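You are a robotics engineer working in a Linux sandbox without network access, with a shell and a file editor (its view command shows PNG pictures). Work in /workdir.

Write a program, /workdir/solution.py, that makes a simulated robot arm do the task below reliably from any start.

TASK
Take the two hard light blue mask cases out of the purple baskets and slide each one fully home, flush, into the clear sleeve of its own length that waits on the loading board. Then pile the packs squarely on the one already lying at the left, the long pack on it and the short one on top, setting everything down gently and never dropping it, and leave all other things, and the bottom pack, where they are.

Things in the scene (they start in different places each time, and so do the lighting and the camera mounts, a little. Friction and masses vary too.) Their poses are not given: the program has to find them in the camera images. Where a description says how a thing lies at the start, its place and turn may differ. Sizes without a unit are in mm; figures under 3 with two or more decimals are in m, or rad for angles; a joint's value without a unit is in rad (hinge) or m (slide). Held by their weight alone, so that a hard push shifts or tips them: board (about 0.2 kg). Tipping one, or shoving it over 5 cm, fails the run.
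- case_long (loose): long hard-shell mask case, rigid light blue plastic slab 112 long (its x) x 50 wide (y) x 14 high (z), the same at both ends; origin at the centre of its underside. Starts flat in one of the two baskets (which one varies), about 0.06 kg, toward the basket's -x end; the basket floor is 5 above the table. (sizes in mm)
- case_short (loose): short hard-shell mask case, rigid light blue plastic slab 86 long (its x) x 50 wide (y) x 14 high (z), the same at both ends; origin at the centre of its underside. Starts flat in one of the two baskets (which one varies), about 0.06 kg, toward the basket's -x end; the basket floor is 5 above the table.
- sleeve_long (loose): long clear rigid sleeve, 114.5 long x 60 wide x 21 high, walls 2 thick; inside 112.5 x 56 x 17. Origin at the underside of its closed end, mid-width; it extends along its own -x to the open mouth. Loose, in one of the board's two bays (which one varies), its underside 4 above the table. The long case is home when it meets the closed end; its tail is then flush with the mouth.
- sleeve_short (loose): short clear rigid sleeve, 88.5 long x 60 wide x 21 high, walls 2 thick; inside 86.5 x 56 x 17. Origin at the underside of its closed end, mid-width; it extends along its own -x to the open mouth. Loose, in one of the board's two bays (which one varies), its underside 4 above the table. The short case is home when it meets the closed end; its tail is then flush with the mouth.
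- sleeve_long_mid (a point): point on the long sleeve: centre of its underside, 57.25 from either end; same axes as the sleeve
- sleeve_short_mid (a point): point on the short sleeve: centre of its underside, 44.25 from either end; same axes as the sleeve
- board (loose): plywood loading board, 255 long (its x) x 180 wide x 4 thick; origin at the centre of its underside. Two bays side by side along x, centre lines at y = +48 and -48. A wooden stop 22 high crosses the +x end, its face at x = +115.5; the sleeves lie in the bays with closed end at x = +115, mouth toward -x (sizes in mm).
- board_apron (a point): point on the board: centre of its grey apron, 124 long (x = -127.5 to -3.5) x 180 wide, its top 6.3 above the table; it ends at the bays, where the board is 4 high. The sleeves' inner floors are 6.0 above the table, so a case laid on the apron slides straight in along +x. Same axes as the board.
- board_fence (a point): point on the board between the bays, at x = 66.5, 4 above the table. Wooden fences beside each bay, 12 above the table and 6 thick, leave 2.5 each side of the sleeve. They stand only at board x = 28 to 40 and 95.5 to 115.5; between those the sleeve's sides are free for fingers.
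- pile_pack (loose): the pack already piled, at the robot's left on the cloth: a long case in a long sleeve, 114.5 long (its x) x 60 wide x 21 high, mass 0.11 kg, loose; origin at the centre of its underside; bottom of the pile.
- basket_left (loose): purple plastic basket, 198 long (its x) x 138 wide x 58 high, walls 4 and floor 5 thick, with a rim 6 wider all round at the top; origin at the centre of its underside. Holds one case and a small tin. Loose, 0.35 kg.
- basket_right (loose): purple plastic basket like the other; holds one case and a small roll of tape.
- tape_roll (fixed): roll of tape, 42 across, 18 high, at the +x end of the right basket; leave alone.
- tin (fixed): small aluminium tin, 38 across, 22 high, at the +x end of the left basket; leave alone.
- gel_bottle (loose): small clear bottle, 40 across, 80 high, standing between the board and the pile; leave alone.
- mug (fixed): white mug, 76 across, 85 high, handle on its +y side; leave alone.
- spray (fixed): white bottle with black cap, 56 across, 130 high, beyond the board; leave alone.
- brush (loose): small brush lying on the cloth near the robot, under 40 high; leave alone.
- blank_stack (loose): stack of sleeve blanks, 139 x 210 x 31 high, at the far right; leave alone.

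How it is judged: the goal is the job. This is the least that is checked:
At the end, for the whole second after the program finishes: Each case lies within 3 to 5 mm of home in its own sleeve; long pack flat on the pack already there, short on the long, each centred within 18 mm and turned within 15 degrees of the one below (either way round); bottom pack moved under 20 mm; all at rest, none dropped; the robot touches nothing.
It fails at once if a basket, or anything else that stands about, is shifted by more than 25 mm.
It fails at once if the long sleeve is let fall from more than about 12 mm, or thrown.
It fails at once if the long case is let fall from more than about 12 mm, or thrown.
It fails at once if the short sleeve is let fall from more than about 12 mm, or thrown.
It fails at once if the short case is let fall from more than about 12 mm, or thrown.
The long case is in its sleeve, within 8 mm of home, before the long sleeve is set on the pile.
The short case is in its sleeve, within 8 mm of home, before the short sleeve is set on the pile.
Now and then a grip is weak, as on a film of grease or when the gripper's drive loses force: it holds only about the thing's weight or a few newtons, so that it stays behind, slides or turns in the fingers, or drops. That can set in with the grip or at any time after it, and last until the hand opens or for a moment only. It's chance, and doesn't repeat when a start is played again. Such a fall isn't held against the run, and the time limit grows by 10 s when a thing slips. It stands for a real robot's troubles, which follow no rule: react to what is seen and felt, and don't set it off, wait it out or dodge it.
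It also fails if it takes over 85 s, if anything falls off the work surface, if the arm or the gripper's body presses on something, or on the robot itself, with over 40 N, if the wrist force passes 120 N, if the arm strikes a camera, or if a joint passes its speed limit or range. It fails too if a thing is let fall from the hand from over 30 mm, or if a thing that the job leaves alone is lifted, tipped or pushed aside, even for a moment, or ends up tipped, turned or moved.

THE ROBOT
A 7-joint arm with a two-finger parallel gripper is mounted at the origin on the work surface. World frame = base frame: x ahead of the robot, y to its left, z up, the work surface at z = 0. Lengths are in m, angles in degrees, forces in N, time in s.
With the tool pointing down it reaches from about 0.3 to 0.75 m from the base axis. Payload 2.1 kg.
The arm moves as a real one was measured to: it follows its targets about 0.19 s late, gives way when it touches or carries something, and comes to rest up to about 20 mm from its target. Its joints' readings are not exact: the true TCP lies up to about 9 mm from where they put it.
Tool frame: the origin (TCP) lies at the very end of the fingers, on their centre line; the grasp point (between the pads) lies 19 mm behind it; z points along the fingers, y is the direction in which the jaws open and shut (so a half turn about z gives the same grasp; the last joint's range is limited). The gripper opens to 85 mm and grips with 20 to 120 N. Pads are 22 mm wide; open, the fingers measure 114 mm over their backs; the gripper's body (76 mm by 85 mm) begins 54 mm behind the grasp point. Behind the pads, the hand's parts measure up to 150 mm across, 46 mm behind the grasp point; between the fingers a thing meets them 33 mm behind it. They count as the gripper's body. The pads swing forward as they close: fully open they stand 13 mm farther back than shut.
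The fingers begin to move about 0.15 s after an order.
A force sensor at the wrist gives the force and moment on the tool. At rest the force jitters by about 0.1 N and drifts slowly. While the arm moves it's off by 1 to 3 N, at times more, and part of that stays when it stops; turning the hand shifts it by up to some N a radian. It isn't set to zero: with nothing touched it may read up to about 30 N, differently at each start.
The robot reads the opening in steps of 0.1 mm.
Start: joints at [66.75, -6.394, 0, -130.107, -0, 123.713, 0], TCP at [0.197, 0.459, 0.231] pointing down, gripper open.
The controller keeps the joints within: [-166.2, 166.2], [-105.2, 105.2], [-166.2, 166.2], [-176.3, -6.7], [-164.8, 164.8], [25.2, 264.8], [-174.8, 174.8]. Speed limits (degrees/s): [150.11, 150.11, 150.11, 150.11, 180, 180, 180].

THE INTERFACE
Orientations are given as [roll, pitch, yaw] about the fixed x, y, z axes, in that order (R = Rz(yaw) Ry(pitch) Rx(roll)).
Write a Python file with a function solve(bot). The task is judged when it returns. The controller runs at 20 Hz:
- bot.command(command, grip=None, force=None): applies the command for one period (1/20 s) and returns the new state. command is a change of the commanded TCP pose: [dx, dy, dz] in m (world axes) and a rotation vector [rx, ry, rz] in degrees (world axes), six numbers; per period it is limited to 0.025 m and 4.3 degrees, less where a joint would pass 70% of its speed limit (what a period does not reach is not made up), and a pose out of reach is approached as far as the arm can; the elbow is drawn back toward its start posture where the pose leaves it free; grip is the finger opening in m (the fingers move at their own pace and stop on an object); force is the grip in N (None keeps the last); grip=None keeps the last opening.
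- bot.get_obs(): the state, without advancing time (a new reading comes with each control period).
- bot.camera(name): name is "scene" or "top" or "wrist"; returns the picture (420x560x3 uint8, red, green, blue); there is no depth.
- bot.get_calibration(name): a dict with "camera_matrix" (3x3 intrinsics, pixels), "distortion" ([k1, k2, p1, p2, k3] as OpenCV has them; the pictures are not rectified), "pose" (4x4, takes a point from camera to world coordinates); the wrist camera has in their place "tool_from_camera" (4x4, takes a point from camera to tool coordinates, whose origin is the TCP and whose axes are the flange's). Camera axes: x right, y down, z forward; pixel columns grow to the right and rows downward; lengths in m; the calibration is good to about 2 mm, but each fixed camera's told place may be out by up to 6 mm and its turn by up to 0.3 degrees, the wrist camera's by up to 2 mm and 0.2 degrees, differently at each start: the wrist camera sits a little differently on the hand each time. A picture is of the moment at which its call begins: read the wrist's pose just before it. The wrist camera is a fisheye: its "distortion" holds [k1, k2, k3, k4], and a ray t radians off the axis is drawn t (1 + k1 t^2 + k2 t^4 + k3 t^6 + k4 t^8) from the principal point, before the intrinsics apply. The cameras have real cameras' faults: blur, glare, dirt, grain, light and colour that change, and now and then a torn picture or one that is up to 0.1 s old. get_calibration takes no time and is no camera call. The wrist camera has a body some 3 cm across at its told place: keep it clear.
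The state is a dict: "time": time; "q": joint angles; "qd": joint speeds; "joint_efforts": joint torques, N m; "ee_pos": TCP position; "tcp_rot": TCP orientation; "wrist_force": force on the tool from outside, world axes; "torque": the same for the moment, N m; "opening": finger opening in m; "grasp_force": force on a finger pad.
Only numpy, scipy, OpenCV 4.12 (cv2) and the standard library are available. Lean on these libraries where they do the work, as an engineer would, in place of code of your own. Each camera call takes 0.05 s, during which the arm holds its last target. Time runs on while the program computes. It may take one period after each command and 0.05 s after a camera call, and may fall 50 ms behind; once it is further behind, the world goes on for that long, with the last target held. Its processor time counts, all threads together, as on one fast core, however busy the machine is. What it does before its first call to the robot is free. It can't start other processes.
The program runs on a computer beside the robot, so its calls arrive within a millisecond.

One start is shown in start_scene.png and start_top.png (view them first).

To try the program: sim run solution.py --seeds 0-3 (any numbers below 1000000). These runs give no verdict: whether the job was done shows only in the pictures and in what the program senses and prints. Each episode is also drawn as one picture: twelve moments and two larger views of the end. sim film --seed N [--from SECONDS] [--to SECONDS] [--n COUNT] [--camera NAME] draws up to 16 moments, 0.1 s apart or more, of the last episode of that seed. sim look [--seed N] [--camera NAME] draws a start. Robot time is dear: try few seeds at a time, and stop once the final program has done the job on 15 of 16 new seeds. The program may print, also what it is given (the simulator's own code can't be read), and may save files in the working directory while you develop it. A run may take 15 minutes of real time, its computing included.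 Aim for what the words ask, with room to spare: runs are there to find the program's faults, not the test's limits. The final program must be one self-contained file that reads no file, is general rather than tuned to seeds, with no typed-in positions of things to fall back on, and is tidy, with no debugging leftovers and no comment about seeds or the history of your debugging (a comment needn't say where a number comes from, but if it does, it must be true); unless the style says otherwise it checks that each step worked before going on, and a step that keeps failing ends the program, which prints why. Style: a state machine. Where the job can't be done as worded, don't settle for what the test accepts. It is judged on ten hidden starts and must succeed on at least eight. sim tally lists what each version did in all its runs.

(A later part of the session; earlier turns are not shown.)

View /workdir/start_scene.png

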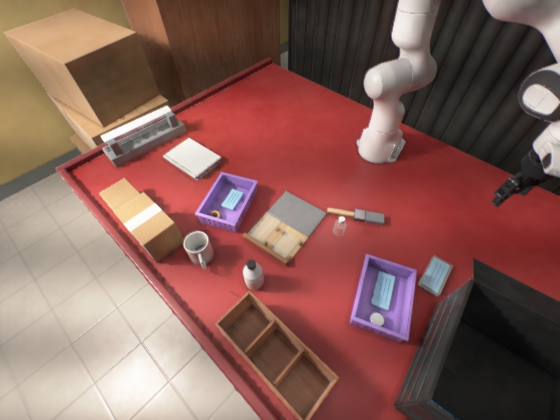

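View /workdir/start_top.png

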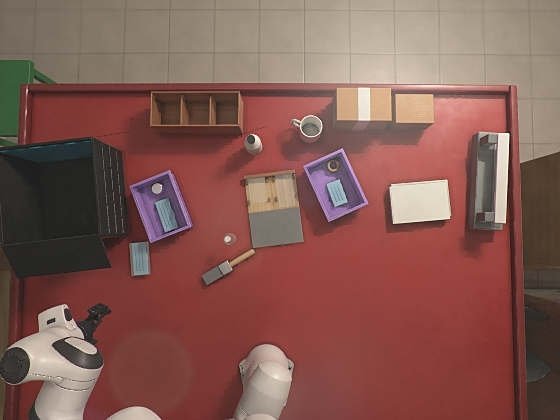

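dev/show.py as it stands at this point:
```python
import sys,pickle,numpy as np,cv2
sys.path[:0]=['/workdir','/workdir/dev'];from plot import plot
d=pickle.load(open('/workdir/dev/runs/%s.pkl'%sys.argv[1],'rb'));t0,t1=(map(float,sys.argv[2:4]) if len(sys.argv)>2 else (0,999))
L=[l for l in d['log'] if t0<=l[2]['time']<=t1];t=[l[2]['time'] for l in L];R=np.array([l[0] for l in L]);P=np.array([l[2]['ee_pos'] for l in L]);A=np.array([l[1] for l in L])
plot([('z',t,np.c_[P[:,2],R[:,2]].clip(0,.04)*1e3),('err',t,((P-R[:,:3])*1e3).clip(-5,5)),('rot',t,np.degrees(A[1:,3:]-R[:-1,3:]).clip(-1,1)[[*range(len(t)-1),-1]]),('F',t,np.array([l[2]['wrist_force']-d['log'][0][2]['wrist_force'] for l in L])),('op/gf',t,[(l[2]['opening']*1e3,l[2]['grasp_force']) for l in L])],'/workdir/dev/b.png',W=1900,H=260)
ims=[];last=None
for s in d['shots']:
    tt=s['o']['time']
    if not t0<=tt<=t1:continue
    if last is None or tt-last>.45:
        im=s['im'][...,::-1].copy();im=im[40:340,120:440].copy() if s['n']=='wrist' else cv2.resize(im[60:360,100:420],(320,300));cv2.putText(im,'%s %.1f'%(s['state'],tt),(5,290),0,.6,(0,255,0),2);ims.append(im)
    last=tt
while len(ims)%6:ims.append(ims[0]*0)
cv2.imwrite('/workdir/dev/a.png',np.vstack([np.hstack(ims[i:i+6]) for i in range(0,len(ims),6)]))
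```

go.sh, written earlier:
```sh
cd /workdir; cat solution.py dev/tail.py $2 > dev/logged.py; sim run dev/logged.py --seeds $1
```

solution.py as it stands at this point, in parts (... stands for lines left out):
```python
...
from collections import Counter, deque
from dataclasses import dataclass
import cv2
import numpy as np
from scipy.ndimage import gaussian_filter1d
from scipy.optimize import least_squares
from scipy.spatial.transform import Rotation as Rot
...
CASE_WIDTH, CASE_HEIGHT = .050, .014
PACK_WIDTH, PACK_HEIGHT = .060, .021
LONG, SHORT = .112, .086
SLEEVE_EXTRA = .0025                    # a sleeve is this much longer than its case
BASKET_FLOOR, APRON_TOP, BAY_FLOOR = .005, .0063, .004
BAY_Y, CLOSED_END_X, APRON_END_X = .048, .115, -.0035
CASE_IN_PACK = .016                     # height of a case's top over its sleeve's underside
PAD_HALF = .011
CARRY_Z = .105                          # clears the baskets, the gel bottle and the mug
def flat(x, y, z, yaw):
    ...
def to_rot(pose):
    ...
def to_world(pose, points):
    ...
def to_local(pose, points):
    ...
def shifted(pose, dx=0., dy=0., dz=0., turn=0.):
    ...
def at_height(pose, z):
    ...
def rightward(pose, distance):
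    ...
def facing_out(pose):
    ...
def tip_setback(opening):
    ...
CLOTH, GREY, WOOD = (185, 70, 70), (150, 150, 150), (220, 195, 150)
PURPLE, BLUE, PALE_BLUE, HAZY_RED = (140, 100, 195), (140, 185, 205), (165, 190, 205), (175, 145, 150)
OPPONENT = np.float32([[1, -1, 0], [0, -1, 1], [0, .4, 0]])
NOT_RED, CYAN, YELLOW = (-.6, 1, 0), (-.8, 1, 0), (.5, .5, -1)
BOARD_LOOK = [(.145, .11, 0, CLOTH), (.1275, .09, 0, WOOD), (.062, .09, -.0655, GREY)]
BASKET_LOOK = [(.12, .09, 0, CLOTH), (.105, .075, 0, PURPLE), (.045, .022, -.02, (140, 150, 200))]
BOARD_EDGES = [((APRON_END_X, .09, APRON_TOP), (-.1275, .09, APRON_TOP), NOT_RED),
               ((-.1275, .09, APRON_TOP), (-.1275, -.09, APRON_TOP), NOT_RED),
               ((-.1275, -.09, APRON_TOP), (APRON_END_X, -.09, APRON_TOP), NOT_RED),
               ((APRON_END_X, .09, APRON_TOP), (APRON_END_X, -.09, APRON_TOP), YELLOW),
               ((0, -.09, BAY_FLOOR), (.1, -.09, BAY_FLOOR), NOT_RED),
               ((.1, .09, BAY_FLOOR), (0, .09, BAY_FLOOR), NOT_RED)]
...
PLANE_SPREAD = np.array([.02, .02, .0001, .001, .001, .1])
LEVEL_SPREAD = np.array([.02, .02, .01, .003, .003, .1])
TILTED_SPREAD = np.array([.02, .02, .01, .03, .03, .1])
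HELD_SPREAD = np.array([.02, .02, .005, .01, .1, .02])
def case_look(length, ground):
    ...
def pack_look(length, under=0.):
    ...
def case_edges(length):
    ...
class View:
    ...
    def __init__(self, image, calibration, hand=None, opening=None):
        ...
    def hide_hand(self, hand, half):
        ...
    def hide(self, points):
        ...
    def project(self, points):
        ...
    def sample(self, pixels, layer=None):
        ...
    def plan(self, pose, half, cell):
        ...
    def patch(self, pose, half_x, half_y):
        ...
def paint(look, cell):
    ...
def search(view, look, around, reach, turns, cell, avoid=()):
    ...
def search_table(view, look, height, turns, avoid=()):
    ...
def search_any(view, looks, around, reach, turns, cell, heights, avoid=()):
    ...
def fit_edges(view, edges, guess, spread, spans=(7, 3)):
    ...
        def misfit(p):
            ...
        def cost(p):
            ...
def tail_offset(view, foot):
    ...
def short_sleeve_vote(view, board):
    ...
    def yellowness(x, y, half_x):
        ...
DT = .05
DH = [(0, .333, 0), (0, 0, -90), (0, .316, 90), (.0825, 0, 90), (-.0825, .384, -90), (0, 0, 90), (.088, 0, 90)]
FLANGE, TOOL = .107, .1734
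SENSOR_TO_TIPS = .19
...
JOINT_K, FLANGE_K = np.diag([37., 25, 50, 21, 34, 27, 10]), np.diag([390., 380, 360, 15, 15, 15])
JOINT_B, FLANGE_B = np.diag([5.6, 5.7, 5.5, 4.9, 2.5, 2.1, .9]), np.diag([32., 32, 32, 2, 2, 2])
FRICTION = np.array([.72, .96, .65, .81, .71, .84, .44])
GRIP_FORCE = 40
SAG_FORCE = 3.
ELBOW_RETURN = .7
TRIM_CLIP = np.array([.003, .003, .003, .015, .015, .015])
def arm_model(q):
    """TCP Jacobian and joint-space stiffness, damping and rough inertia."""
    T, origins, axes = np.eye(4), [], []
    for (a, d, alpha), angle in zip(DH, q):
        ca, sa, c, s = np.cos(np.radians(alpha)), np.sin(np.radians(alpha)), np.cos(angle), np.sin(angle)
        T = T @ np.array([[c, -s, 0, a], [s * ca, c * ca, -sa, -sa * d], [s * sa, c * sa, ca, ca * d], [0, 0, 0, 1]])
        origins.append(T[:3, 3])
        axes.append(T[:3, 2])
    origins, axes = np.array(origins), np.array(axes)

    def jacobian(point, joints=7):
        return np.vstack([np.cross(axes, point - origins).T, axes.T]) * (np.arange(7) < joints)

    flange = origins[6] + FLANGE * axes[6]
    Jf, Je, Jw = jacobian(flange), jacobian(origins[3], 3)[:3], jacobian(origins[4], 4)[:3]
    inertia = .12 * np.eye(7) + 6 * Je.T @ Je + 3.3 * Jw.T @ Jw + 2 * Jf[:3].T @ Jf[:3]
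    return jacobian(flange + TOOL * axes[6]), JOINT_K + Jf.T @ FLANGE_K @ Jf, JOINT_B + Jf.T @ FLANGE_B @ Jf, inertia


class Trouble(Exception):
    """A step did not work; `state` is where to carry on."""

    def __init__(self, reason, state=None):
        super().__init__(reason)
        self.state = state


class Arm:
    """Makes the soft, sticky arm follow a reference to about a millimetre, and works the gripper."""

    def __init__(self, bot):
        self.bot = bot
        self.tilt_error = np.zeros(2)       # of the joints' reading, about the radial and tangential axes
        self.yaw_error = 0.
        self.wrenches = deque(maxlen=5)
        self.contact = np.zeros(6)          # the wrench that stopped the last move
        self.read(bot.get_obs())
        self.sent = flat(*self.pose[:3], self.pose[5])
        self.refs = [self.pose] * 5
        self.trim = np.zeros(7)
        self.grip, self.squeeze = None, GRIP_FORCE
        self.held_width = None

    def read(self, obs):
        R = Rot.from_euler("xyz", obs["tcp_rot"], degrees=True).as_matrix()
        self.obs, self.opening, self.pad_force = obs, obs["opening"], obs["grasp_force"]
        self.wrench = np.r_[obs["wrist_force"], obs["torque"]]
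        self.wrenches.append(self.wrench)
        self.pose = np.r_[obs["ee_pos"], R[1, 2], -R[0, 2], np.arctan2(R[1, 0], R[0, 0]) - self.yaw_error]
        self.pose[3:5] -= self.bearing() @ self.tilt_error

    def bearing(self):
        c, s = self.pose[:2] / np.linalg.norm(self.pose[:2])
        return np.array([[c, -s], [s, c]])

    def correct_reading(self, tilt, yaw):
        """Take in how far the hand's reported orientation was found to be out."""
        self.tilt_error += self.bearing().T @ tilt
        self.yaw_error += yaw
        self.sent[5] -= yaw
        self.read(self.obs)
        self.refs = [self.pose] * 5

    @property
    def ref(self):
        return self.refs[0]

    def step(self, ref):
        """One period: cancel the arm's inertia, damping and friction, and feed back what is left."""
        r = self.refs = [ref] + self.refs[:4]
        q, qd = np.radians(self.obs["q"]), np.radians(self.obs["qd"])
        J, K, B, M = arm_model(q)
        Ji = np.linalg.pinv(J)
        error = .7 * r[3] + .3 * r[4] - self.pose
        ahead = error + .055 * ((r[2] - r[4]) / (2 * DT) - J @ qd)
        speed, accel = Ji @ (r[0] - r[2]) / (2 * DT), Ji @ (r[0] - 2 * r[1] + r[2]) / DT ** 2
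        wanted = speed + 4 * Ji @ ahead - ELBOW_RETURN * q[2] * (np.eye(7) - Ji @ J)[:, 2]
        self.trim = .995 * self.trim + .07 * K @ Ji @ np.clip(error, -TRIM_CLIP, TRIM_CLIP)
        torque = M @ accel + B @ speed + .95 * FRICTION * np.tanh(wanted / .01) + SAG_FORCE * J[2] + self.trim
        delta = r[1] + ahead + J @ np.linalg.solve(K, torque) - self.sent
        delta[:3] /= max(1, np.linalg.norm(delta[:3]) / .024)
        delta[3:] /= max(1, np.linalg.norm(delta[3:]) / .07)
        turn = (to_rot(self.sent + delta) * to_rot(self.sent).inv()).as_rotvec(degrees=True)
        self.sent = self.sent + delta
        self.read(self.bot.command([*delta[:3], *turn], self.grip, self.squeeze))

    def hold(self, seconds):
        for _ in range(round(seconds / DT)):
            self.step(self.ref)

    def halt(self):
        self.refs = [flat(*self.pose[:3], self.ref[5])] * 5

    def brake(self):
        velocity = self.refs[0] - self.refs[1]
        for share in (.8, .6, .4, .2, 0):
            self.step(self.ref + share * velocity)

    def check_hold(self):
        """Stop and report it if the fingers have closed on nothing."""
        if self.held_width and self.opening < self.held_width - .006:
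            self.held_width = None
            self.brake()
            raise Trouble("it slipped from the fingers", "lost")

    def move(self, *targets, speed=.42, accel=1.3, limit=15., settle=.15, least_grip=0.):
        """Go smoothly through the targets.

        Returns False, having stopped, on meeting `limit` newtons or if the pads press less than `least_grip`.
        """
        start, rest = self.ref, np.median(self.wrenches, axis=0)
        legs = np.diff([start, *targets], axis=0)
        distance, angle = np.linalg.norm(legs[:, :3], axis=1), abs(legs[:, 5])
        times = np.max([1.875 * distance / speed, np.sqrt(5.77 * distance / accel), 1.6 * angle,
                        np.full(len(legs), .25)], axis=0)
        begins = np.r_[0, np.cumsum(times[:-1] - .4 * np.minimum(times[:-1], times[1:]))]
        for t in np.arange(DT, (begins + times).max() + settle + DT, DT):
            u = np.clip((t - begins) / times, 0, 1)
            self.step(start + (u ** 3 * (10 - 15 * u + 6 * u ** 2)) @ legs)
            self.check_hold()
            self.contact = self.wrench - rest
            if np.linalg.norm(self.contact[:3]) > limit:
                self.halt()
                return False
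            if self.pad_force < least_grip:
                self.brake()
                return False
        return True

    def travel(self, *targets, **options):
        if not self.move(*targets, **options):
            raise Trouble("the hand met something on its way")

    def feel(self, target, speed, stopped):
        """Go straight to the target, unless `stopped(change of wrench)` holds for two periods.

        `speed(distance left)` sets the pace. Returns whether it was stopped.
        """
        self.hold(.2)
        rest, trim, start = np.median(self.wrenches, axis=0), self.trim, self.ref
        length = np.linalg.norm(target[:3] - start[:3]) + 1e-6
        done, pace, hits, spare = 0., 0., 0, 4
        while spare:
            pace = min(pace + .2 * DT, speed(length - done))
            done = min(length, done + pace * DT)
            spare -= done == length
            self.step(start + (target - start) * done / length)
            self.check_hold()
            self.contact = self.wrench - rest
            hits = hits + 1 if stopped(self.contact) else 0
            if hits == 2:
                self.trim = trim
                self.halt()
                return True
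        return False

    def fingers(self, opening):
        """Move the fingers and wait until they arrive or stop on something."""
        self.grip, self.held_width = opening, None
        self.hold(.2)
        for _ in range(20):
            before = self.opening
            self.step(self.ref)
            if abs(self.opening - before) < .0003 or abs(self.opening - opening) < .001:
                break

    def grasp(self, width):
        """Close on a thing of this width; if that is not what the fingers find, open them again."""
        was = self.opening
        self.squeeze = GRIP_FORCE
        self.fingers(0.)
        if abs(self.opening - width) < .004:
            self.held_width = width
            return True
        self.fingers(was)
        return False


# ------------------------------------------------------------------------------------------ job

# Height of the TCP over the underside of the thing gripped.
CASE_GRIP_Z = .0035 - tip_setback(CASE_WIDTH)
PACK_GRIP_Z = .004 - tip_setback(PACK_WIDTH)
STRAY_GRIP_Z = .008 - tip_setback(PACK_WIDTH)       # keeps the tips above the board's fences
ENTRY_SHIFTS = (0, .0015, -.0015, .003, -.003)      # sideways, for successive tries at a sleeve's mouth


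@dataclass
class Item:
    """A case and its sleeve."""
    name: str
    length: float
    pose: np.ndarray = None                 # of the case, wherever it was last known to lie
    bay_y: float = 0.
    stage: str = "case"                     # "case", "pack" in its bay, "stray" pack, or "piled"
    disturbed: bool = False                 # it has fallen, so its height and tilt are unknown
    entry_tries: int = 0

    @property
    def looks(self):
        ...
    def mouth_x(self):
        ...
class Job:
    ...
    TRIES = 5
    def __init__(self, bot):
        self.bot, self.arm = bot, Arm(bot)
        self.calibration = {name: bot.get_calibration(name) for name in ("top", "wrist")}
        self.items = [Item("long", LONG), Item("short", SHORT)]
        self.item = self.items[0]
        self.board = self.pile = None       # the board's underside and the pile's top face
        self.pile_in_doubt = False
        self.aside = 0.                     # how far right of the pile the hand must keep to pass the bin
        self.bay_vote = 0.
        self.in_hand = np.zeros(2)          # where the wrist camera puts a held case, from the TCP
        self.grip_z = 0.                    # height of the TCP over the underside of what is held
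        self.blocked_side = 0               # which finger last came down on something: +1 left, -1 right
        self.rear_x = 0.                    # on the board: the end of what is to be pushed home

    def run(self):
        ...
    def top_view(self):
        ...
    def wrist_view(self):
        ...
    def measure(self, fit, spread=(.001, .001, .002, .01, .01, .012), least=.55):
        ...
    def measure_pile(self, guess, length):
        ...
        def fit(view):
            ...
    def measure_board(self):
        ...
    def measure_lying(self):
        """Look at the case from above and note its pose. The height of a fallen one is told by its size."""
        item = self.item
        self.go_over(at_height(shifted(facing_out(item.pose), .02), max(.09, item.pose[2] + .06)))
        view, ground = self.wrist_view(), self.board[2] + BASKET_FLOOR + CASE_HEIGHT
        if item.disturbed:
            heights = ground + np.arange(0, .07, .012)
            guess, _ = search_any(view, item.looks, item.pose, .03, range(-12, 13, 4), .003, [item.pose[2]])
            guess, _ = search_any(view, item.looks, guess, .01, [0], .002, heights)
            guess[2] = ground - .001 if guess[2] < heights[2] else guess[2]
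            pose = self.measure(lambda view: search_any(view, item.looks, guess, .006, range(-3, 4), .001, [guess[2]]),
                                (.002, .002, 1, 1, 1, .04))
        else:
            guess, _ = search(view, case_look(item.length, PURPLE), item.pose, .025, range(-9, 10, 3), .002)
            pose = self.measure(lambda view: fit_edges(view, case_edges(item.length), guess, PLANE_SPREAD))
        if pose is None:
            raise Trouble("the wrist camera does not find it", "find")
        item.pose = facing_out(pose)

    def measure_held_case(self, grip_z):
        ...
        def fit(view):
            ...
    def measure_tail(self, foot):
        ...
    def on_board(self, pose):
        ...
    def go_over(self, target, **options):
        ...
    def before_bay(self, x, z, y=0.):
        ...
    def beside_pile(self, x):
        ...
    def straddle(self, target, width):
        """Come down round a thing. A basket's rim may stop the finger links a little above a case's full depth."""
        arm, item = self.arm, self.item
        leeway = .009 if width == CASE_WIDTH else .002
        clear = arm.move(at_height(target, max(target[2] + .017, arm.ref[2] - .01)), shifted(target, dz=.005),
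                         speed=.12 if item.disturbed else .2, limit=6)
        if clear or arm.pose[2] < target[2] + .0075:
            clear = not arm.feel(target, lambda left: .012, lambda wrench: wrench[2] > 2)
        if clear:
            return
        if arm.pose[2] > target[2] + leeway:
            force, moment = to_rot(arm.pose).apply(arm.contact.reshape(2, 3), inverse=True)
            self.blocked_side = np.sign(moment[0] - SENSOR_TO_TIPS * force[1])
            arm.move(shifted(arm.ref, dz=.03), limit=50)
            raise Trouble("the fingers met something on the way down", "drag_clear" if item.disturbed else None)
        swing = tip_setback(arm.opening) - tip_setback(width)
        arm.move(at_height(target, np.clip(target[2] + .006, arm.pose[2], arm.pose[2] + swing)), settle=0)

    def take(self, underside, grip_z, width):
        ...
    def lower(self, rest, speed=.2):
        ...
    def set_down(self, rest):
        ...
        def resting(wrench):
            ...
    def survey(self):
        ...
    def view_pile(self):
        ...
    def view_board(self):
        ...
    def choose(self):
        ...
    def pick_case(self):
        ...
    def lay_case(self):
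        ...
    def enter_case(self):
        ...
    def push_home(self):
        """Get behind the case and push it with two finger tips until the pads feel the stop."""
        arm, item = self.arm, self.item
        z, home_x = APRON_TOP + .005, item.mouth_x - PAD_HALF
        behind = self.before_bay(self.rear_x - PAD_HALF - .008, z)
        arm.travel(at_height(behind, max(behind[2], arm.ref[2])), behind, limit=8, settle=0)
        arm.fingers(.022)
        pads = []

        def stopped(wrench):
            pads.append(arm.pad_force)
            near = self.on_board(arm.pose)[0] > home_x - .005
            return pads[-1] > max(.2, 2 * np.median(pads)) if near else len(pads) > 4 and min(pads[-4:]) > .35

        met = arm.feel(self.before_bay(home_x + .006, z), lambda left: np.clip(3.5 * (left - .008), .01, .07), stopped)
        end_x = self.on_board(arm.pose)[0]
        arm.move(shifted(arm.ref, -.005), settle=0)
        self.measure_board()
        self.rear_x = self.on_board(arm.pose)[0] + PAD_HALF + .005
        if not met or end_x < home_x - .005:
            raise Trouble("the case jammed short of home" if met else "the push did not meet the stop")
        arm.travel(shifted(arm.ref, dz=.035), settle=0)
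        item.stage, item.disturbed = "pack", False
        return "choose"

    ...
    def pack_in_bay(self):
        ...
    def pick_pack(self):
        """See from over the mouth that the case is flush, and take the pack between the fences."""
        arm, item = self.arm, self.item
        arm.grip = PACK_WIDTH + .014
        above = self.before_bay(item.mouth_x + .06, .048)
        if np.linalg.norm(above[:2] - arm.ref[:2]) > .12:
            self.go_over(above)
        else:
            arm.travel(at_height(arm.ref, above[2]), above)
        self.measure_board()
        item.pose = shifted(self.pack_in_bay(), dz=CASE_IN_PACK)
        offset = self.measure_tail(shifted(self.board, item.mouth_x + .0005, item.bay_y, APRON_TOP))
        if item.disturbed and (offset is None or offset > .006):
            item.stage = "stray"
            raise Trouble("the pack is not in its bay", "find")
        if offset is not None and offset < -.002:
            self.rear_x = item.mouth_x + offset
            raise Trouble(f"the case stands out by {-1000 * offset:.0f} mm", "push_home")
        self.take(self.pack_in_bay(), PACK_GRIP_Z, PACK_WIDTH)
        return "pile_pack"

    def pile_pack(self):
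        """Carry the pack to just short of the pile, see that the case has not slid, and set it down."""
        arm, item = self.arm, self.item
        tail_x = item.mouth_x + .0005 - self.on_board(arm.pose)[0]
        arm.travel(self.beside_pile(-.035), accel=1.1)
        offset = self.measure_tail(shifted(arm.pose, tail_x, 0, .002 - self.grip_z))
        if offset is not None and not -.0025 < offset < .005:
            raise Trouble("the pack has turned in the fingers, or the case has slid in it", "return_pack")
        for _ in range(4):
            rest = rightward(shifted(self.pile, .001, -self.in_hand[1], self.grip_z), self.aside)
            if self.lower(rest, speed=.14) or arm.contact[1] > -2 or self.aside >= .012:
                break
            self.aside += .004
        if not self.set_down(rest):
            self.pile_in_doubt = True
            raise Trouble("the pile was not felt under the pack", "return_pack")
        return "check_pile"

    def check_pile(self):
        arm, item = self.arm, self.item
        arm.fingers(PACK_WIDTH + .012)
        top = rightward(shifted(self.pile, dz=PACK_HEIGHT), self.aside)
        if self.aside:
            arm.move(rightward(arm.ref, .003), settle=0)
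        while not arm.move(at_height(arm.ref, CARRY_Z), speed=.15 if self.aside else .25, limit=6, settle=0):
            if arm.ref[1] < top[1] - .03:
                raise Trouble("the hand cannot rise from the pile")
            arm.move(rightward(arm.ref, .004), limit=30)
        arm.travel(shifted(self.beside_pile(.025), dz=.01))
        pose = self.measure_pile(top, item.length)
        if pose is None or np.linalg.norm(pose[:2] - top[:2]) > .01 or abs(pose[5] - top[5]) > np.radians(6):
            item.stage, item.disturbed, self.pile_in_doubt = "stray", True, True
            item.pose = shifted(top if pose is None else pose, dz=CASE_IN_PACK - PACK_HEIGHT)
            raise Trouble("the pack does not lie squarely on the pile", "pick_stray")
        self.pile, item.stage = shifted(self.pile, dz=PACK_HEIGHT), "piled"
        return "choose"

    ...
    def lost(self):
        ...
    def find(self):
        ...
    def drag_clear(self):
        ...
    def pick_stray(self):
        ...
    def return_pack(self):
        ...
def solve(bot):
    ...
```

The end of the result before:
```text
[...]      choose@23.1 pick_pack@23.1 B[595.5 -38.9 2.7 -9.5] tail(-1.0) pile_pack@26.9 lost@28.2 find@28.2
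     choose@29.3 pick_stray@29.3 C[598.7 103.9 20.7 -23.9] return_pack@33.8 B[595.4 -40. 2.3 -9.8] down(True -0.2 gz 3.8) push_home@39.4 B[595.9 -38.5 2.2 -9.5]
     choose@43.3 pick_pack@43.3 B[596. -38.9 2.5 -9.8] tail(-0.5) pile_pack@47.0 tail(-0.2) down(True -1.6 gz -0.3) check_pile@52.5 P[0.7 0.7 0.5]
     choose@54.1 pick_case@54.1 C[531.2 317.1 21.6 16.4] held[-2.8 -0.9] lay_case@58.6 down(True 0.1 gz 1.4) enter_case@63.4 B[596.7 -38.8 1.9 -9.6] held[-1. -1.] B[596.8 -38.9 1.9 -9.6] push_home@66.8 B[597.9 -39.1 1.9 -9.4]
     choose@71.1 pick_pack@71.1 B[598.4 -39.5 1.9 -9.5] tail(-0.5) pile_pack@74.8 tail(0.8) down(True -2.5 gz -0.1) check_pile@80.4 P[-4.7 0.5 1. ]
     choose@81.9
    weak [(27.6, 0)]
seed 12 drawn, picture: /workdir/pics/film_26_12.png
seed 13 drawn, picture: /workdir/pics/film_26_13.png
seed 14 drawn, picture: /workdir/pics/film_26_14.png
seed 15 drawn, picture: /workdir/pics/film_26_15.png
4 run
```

```bash
cd /workdir; python3 dev/show.py 4691 57 70; python3 -c "
import pickle,glob,numpy as np
from solution import *
out=[]
for t in '7697 4691 6005 9780 1434'.split():
  d=pickle.load(open('dev/runs/%s.pkl'%t,'rb'));r=[]
  for nm in('long','short'):
    s=[s for s in d['shots'] if s['state']=='check_pile' and s['item']['name']==nm][-1]
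    v=View(s['im'],d['cal']['wrist'],s['hand'],.07);pl=v.plan(shifted(s['pile'],dz=.021),.075,.0004)[...,::-1].astype(np.uint8).copy();m=len(pl)//2;h=round((s['item']['length']+.0025)/.0008)
    cv2.rectangle(pl,(m-h,m-75),(m+h,m+75),(0,255,0));r.append(pl[70:-70])
  out.append(np.vstack(r))
cv2.imwrite('dev/c.png',np.hstack(out))"
```

View /workdir/dev/c.png

View /workdir/dev/b.png

View /workdir/pics/film_26_14.png

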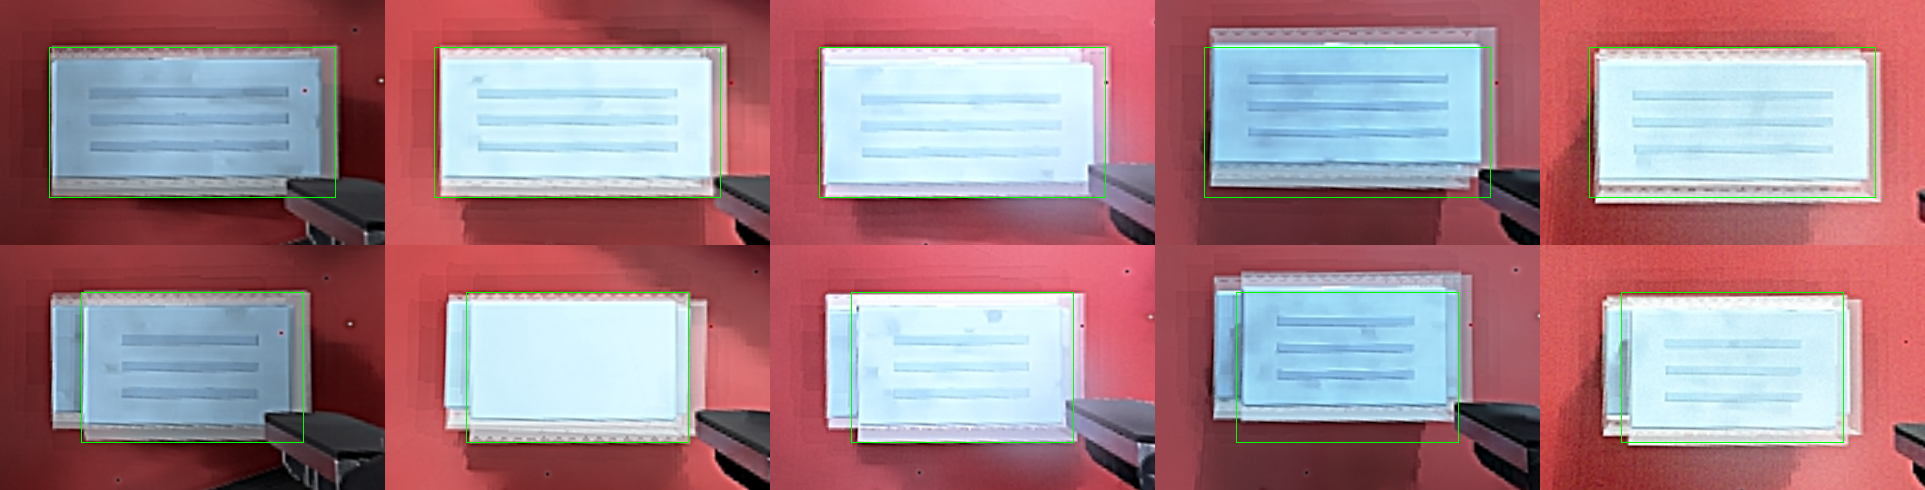

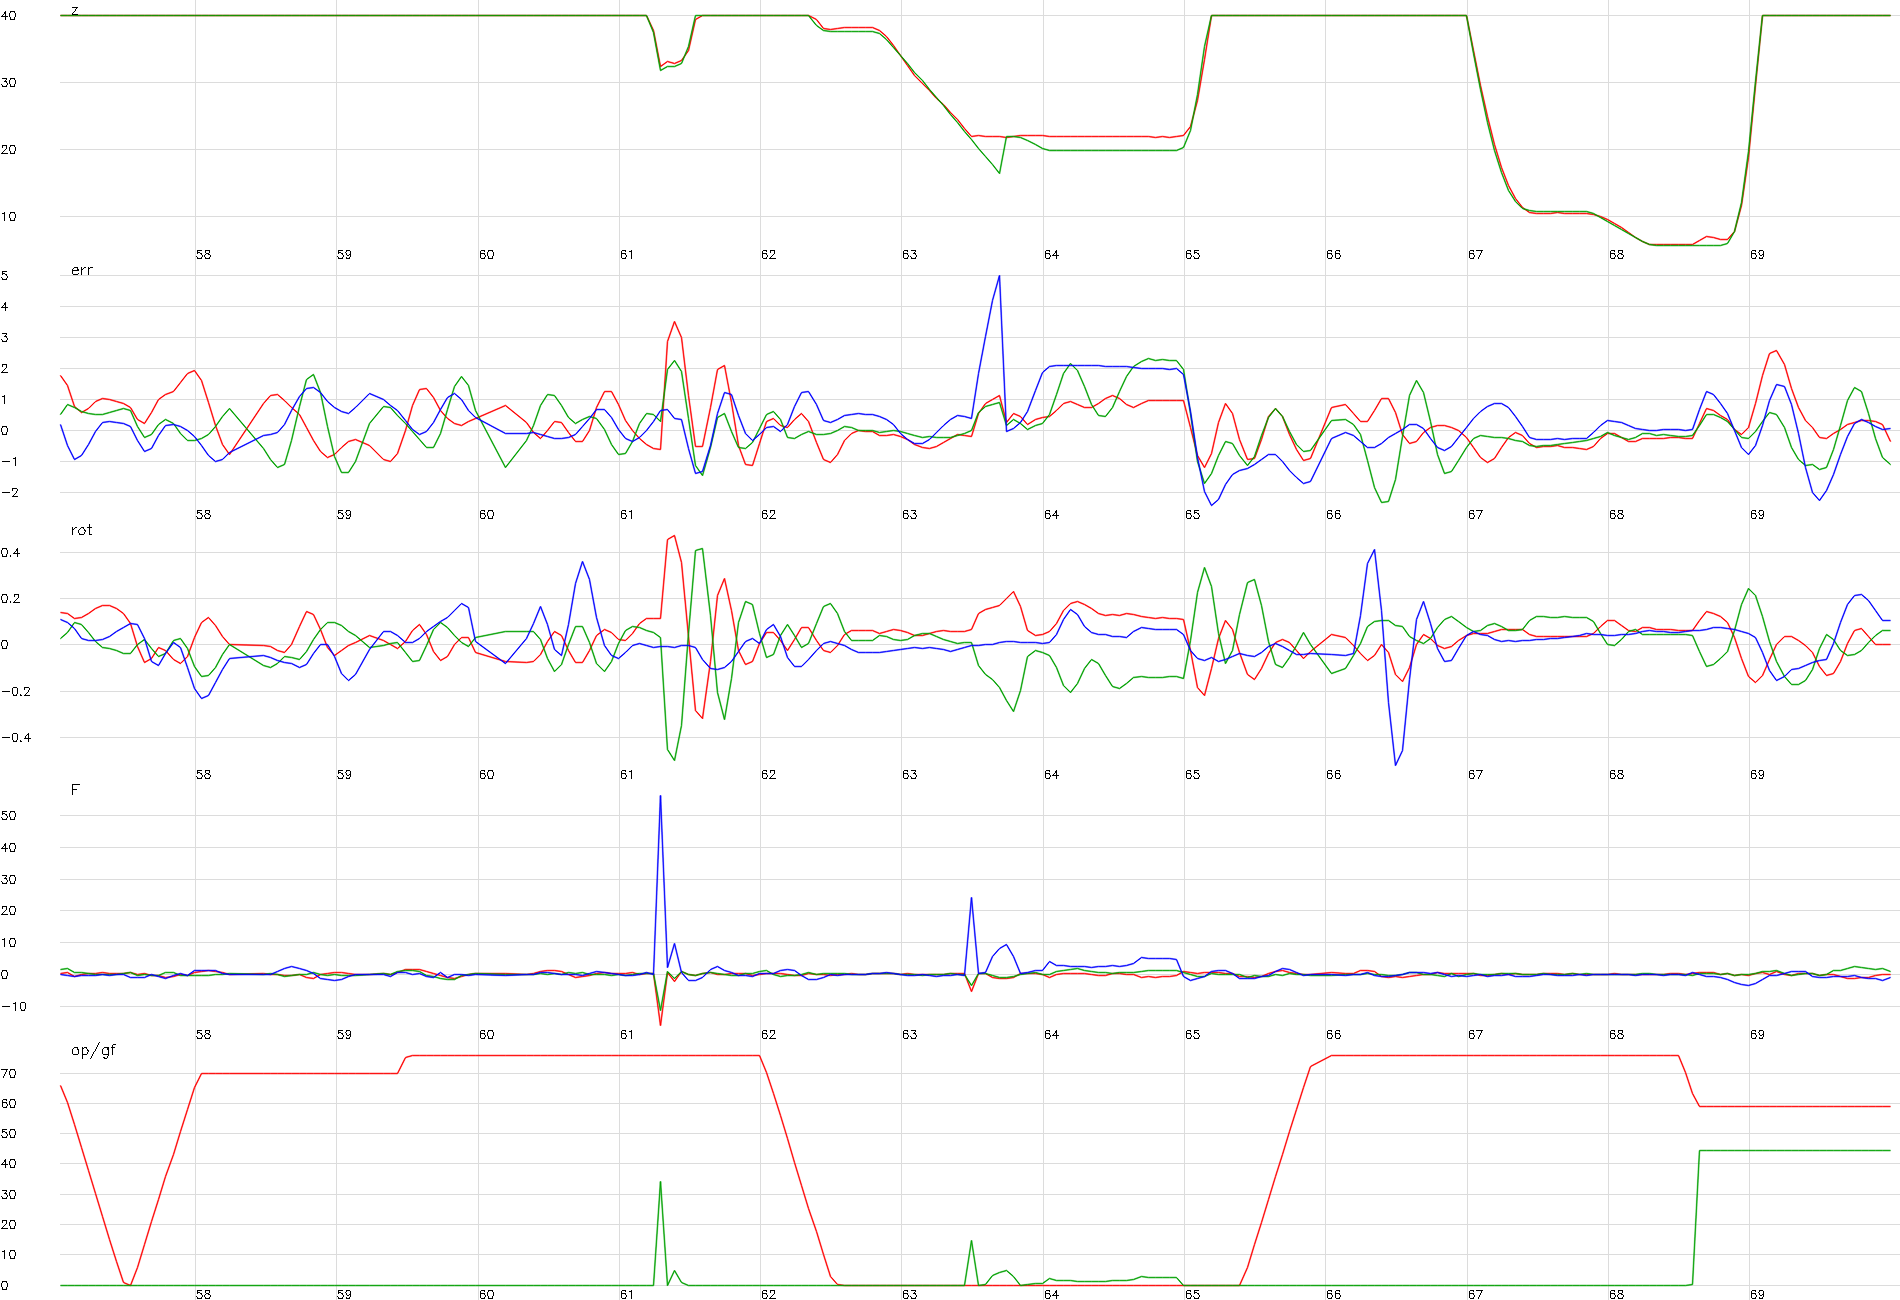

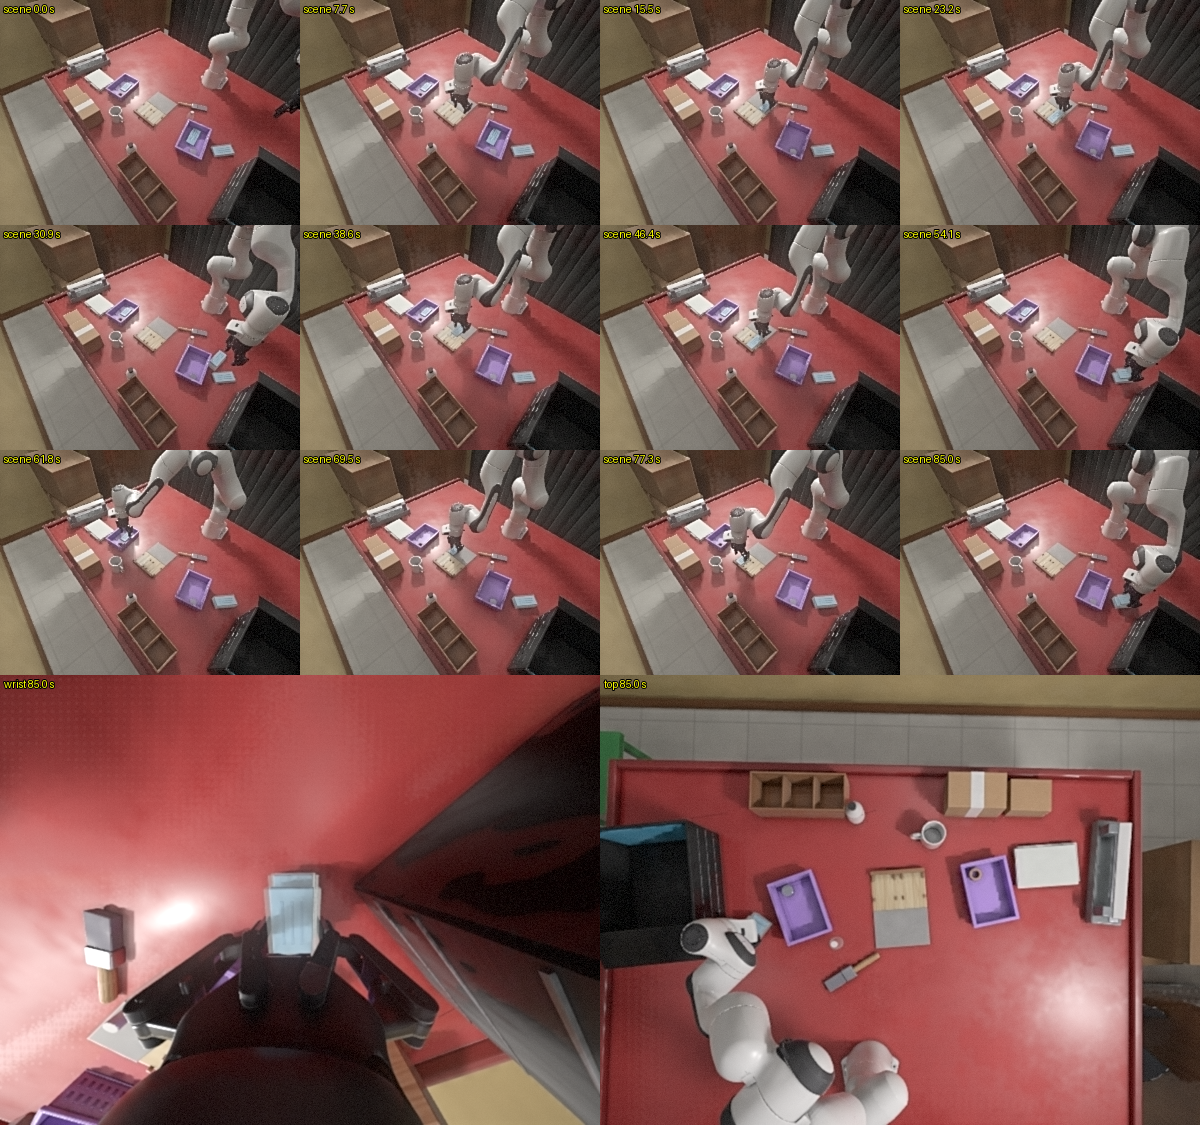

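```bash
cd /workdir; python3 - <<'E'
s=open('solution.py').read()
def rep(a,b,n=1):
    global s
    assert s.count(a)==n,(a,s.count(a))
    s=s.replace(a,b)
def between(a,b,new):
    global s
    i=s.index(a);j=s.index(b,i);s=s[:i]+new+s[j:]
rep("self.beside_pile(.025)","self.beside_pile(.05)")
rep("speed=.12 if item.disturbed","speed=.08 if item.disturbed")
rep("""            raise Trouble("the fingers met something on the way down", "drag_clear" if item.disturbed else None)
""","""            state = None
            if item.disturbed and item.stage == "pack":
                item.stage, state = "stray", "find"
            elif item.disturbed:
                state = "drag_clear"
            item.disturbed = True
            raise Trouble("the fingers met something on the way down", state)
""")
rep("    entry_tries: int = 0\n","    entry_tries: int = 0\n    pushes: int = 0\n")
rep("        self.rear_x = 0. ","        self.tail_x = 0.                    # from the TCP: the tail of the case in a held pack\n        self.rear_x = 0. ")
rep("        tail_x = item.mouth_x + .0005 - self.on_board(arm.pose)[0]\n","")
rep("shifted(arm.pose, tail_x,","shifted(arm.pose, self.tail_x,")
rep("        self.take(self.pack_in_bay(), PACK_GRIP_Z","        self.tail_x = item.mouth_x + .0005 - self.on_board(self.pack_in_bay())[0]\n        self.take(self.pack_in_bay(), PACK_GRIP_Z")
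rep("offset < -.002:","offset < (-.002 if item.pushes < 2 else -.003):")
rep("""        \"\"\"Carry the pack to just short of the pile, see that the case has not slid, and set it down.\"\"\"
        arm, item = self.arm, self.item
""","""        \"\"\"Carry the pack to just short of the pile, see that the case has not slid, and set it down.\"\"\"
        arm = self.arm
""")
between("        end_x = self.on_board(arm.pose)[0]","        arm.travel(shifted(arm.ref, dz=.035)","""        end, board_before = arm.pose, self.board
        arm.move(shifted(arm.ref, -.005), settle=0)
        self.measure_board()
        self.rear_x = self.on_board(end)[0] + PAD_HALF
        if self.rear_x < item.mouth_x - .005:
            raise Trouble("the case jammed short of home")
        if not met and to_local(board_before, self.board[:3])[0] < .0035:
            raise Trouble("the push did not meet the stop")
        item.pushes += 1
""")
rep("""            guess, _ = search(view, case_look(item.length, PURPLE), item.pose, .025, range(-9, 10, 3), .002)
""","""            (guess, score), (_, other_score) = (
                search(view, case_look(length, PURPLE), item.pose, .034, range(-15, 16, 3), .002)
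                for length in (item.length, LONG + SHORT - item.length))
            if item is self.items[0] and other_score > score + .03:
                item.pose, self.items[1].pose = self.items[1].pose, item.pose
                raise Trouble("this is the other case")
""")
open('solution.py','w').write(s)
E
cat > dev/h_mis.py <<'E'
def _hook(j,L):
    global ENTRY_SHIFTS
    ENTRY_SHIFTS=(.0045,-.0045,0,0,0)
E
cat > dev/h_cdrop.py <<'E'
def _hook(j,L):
    rng=np.random.default_rng(int(abs(L.b.get_calibration('top')['pose'][0,3])*1e7))
    plan={('lay_case','long'):rng.uniform(.3,.9),('lay_case','short'):rng.uniform(.3,1.1)}
    cmd=L.command;t0={}
    def g(c,grip=None,force=None):
        k=(L.state,j.item.name);t=L.b.get_obs()['time']
        if k in plan:
            t0.setdefault(k,t)
            if 0<t-t0[k]-plan[k]<.2:
                if t-t0[k]-plan[k]<=.05:print('DROP',k,round(t,1),j.arm.pose[:3]*1e3)
                grip=j.arm.held_width+.004 if j.arm.held_width else grip
        return cmd(c,grip,force)
    L.command=g
E
sh dev/go.sh 16 dev/h_mis.py; sh dev/go.sh 17-20 dev/h_cdrop.py; sim tally
```

```text
seed 16: ran (73.25 s, 0.3 s of it while the program computed)
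  peaks (forces smoothed over 0.04 s; joint_speed as a share of its limit): {'wrist_N': 7.7, 'joint_speed': 0.53}
  printed:
    19.0 s, enter_case (long): the case caught on the sleeve's mouth
    22.1 s, enter_case (long): the case caught on the sleeve's mouth
    51.8 s, enter_case (short): the case caught on the sleeve's mouth
    54.9 s, enter_case (short): the case caught on the sleeve's mouth
    Both packs are piled, at 71.8 s.
    tag 0915 vote 0.157 tilt [-0.4 -0.3] yaw 1.61 in_hand [-0.6  0.5]
    survey@0.0 view_pile@0.4 P[9.4 4.9 0.5] view_board@3.0
     choose@6.1 pick_case@6.1 C[ 536.2 -329.1 20.6 12.5] held[-0.1 0.6] lay_case@11.2 down(True -0.9 gz 1.2) enter_case@15.9 B[498.1 36.1 1.1 -3.7] held[1.2 0.3] B[500.5 36. 1.1 -3.5] enter_case@19.0 B[500.8 36. 1.1 -3.4] held[0.6 0.4] B[502.7 35.8 1.1 -2.7] enter_case@22.1 B[502.9 35.9 1.1 -2.5] held[0.4 0.6] B[503. 35.8 1.1 -2.5] push_home@25.4 B[503.6 35.7 1.2 -2.4]
     choose@29.7 pick_pack@29.7 B[504.3 35.4 1.3 -2.4] tail(-0.2) pile_pack@33.4 tail(0.0) down(True -1.0 gz -0.5) check_pile@38.4 P[ 2.8 -0.1 0. ]
     choose@40.2 pick_case@40.2 C[537.4 241.6 20.6 12.4] held[-2.7 0.5] lay_case@44.5 down(True 0.1 gz 1.3) enter_case@48.5 B[503.5 36. 1.6 -2.3] held[-0.3 0.3] B[506.4 36.2 1.7 -3.6] enter_case@51.8 B[506.6 36.2 1.7 -3.7] held[-0.2 0.4] B[510. 36.3 1.7 -4.1] enter_case@54.9 B[510.3 36.3 1.7 -4.1] held[-0.6 0.4] B[510.5 36.3 1.8 -4.1] push_home@58.0 B[511.2 36.3 1.7 -4.2]
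     choose@62.0 pick_pack@62.0 B[511.9 36. 2.1 -4.5] tail(-0.2) pile_pack@65.7 tail(-0.7) down(True -0.6 gz -0.3) check_pile@70.2 P[1.5 0.3 0.8]
     choose@71.9
    weak [(48.7, 20)]
seed 16 drawn, picture: /workdir/pics/film_27_16.png
1 run
seed 17: stopped at 85.00 s: out of time (85.0 s, 0.61 s of it while the program computed)
  peaks (forces smoothed over 0.04 s; joint_speed as a share of its limit): {'wrist_N': 13.76, 'joint_speed': 0.42}
  printed:
    DROP ('lay_case', 'long') 11.2 [ 530.5 -346.1  104.8]
    11.9 s, lay_case (long): it slipped from the fingers
    15.9 s, pick_case (long): the fingers met something on the way down
    20.6 s, pick_case (long): the wrist camera does not find it
    25.7 s, pick_case (long): the fingers met something on the way down
    DROP ('lay_case', 'short') 64.3 [548.7 192.1 106.1]
    65.0 s, lay_case (short): it slipped from the fingers
seed 18: ran (82.99 s, 0.54 s of it while the program computed)
  peaks (forces smoothed over 0.04 s; joint_speed as a share of its limit): {'wrist_N': 13.92, 'joint_speed': 0.51}
  printed:
    DROP ('lay_case', 'long') 10.7 [ 511.9 -258.1  105.1]
    11.4 s, lay_case (long): it slipped from the fingers
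    17.4 s: the grip is not sound, so it is taken afresh
    DROP ('lay_case', 'short') 47.3 [616.4 124.1 105.1]
    48.0 s, lay_case (short): it slipped from the fingers
    52.0 s, pick_case (short): the fingers met something on the way down
    Both packs are piled, at 81.6 s.
    tag 8364 vote -0.123 tilt [-0.8 -0.2] yaw 1.41 in_hand [-3.2  1.7]
    survey@0.0 view_pile@0.4 P[ 2.8 -3.6 2. ] view_board@2.8
     choose@5.6 pick_case@5.6 C[ 513.4 -301.8 21. -11.9] held[-0. 0.9] lay_case@10.2 lost@11.4 find@11.4
     choose@12.5 pick_case@12.5 C[ 495.5 -152.8 20. -23.9] down(True 1.3 gz 0.7) held[0.5 0.3] lay_case@21.0 down(True 2.7 gz 1.2) enter_case@24.7 B[552.4 -53.3 1.4 -8.5] held[0.7 1. ] B[552.7 -53.3 1.6 -8.4] push_home@28.0 B[552.9 -53.4 1.7 -8.5]
     choose@32.2 pick_pack@32.2 B[553.2 -53.9 2.1 -8.7] tail(0.0) pile_pack@36.0 tail(0.0) down(True -1.2 gz -0.5) check_pile@40.6 P[ 1.5 1. -1. ]
     choose@42.4 pick_case@42.4 C[631.3 155.5 21. 6.6] held[-2.6 1.1] lay_case@46.8 lost@48.0 find@48.0
     choose@49.0 pick_case@49.0 C[566.1 45.1 20.1 3.9] drag_clear@52.0
     choose@55.3 pick_case@55.3 C[569.9 19.2 20.1 2.9] held[-3.8 1.7] lay_case@60.2 down(True -2.9 gz 0.6) enter_case@64.3 B[554.2 -54.1 2. -8.8] held[-3.2 1.4] B[554.3 -54.3 1.9 -8.9] push_home@67.6 B[554.5 -54.5 1.6 -8.7]
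     choose@71.7 pick_pack@71.7 B[555.8 -54.9 1.9 -8.8] tail(-0.5) pile_pack@75.4 tail(-0.5) down(True -1.5 gz -0.3) check_pile@80.0 P[-0.4 -0.3 -1. ]
     choose@81.6
    weak [(10.9, 0), (17.2, 26), (47.5, 0)]
seed 19: ran (77.15 s, 0.55 s of it while the program computed)
  peaks (forces smoothed over 0.04 s; joint_speed as a share of its limit): {'wrist_N': 8.74, 'joint_speed': 0.4}
  printed:
    DROP ('lay_case', 'long') 11.1 [511.3 212.3 104.9]
    11.8 s, lay_case (long): it slipped from the fingers
    DROP ('lay_case', 'short') 46.8 [ 398.2 -271.5  105.2]
    47.5 s, lay_case (short): it slipped from the fingers
    Both packs are piled, at 75.7 s.
    tag 7546 vote -0.126 tilt [-0.8 -0.1] yaw 1.34 in_hand [1.2 0.2]
    survey@0.0 view_pile@0.4 P[ 4.3 -7.6 -1. ] view_board@3.0
     choose@6.1 pick_case@6.1 C[505. 263. 19.9 2.2] held[-0.9 -0.4] lay_case@10.7 lost@11.8 find@11.8
     choose@12.9 pick_case@12.9 C[519.7 125.2 18.9 -9.2] held[-0.6 0.1] lay_case@18.1 down(True -3.1 gz 1.2) enter_case@21.8 B[576.6 58.3 -0.1 -8.8] held[-0.9 0.1] B[576.7 58.3 -0.1 -8.9] push_home@25.1 B[577.1 58.2 0.2 -9. ]
     choose@29.4 pick_pack@29.4 B[577.5 57.9 0.6 -9.2] tail(0.0) pile_pack@33.2 tail(0.0) down(True -1.2 gz -0.5) check_pile@37.9 P[ 2.3 -0.7 -0.5]
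     choose@39.7 pick_case@39.7 C[ 379. -314.4 19.9 -4.5] held[-0.1 -0.3] lay_case@46.3 lost@47.5 find@47.5
     choose@48.5 pick_case@48.5 C[ 437.9 -176.2 18.6 -6.4] held[-0.1 0.2] lay_case@54.0 down(True 3.2 gz 1.2) enter_case@57.8 B[578.1 58.2 0.7 -9.1] held[1.2 0.1] B[578.3 58. 0.6 -9.1] push_home@61.3 B[579.1 57.7 0.6 -9. ]
     choose@65.4 pick_pack@65.4 B[579.6 57.4 0.5 -9.1] tail(0.0) pile_pack@69.2 tail(1.8) down(True -1.4 gz -0.4) check_pile@74.1 P[ 0.7 -0.2 -1. ]
     choose@75.7
    weak [(11.3, 0), (47.0, 0)]
seed 20: ran (76.52 s, 0.52 s of it while the program computed)
  peaks (forces smoothed over 0.04 s; joint_speed as a share of its limit): {'wrist_N': 8.25, 'joint_speed': 0.47}
  printed:
    DROP ('lay_case', 'long') 11.7 [ 464.6 -243.1  104.7]
    12.4 s, lay_case (long): it slipped from the fingers
    DROP ('lay_case', 'short') 46.0 [556.1 135.3 106.8]
    46.7 s, lay_case (short): it slipped from the fingers
    Both packs are piled, at 75.1 s.
    tag 5558 vote -0.143 tilt [-0.8 -0.4] yaw 1.62 in_hand [-1.5  0.6]
    survey@0.0 view_pile@0.4 P[7.7 3.1 1. ] view_board@2.8
     choose@6.3 pick_case@6.3 C[ 457.9 -282. 20.6 27.1] held[-0.3 0.6] lay_case@11.2 lost@12.4 find@12.4
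     choose@13.4 pick_case@13.4 C[ 482.9 -130.2 19.6 13.4] held[-0.7 0.6] lay_case@18.8 down(True 3.3 gz 1.5) enter_case@22.5 B[568.4 -7.1 1.2 -0.4] held[0.2 0.6] B[568.4 -7.2 1.2 -0.5] push_home@25.9 B[569.2 -7.2 1.6 -0.7]
     choose@30.3 pick_pack@30.3 B[569.4 -7.5 1.7 -0.9] tail(0.0) pile_pack@34.0 tail(0.5) down(True -1.0 gz -0.4) check_pile@39.1 P[2.2 0.9 0. ]
     choose@40.9 pick_case@40.9 C[580.7 259.9 20.6 -6.8] held[-0.7 0.6] lay_case@45.3 lost@46.7 find@46.7
     choose@47.7 pick_case@47.7 C[539.5 16.9 19.7 3.2] held[-1.2 0.6] lay_case@53.0 down(False -3.1 gz 1.1) enter_case@57.0 B[570.5 -7.5 1.5 -0.8] held[-1.5 0.7] B[570.7 -7.5 1.4 -0.8] push_home@60.4 B[570.9 -7.6 1.1 -0.6]
     choose@64.5 pick_pack@64.5 B[571.9 -7.7 1.4 -0.7] tail(0.0) pile_pack@68.3 tail(0.5) down(True -1.6 gz -0.3) check_pile@73.5 P[0.2 0.9 0. ]
     choose@75.1
    weak [(11.9, 0), (46.2, 0)]
seed 17 drawn, picture: /workdir/pics/film_31_17.png
seed 18 drawn, picture: /workdir/pics/film_31_18.png
seed 19 drawn, picture: /workdir/pics/film_31_19.png
seed 20 drawn, picture: /workdir/pics/film_31_20.png
4 run
versions 1-1: 1 runs
version 2, dev/p1.py: 2 runs, on seeds 0-1; peak wrist force 2 N, highest fall 0 mm, largest shift of a thing to be left alone 0 mm
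version 3, dev/p2.py: 1 runs, on seeds 2; peak wrist force 1 N, highest fall 0 mm, largest shift of a thing to be left alone 0 mm
version 4, dev/logged.py: 1 runs, on seeds 2; peak wrist force 14 N, highest fall 0 mm, largest shift of a thing to be left alone 3 mm
version 5, dev/logged.py: 1 runs, on seeds 2; peak wrist force 8 N, highest fall 2 mm, largest shift of a thing to be left alone 13 mm
version 6, dev/logged.py: 1 runs, on seeds 2; peak wrist force 10 N, highest fall 2 mm, largest shift of a thing to be left alone 3 mm
version 7, dev/logged.py: 4 runs, on seeds 0-3; peak wrist force 9 N, highest fall 2 mm, largest shift of a thing to be left alone 10 mm
version 8, dev/logged.py: 6 runs, on seeds 4-9; peak wrist force 20 N, highest fall 2 mm, largest shift of a thing to be left alone 3 mm
version 9, dev/logged.py: 1 runs, on seeds 7; peak wrist force 8 N, highest fall 1 mm, largest shift of a thing to be left alone 3 mm
version 10, dev/logged.py: 4 runs, on seeds 10-13; peak wrist force 14 N, highest fall 82 mm, largest shift of a thing to be left alone 52 mm
version 11, dev/logged.py: 4 runs, on seeds 12-15; peak wrist force 20 N, highest fall 73 mm, largest shift of a thing to be left alone 20 mm
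version 12, dev/logged.py: 1 runs, on seeds 16; peak wrist force 8 N, highest fall 1 mm, largest shift of a thing to be left alone 14 mm
version 13, dev/logged.py: 4 runs, on seeds 17-20; peak wrist force 14 N, highest fall 81 mm, largest shift of a thing to be left alone 5 mm
The program as it stands hasn't run.
```

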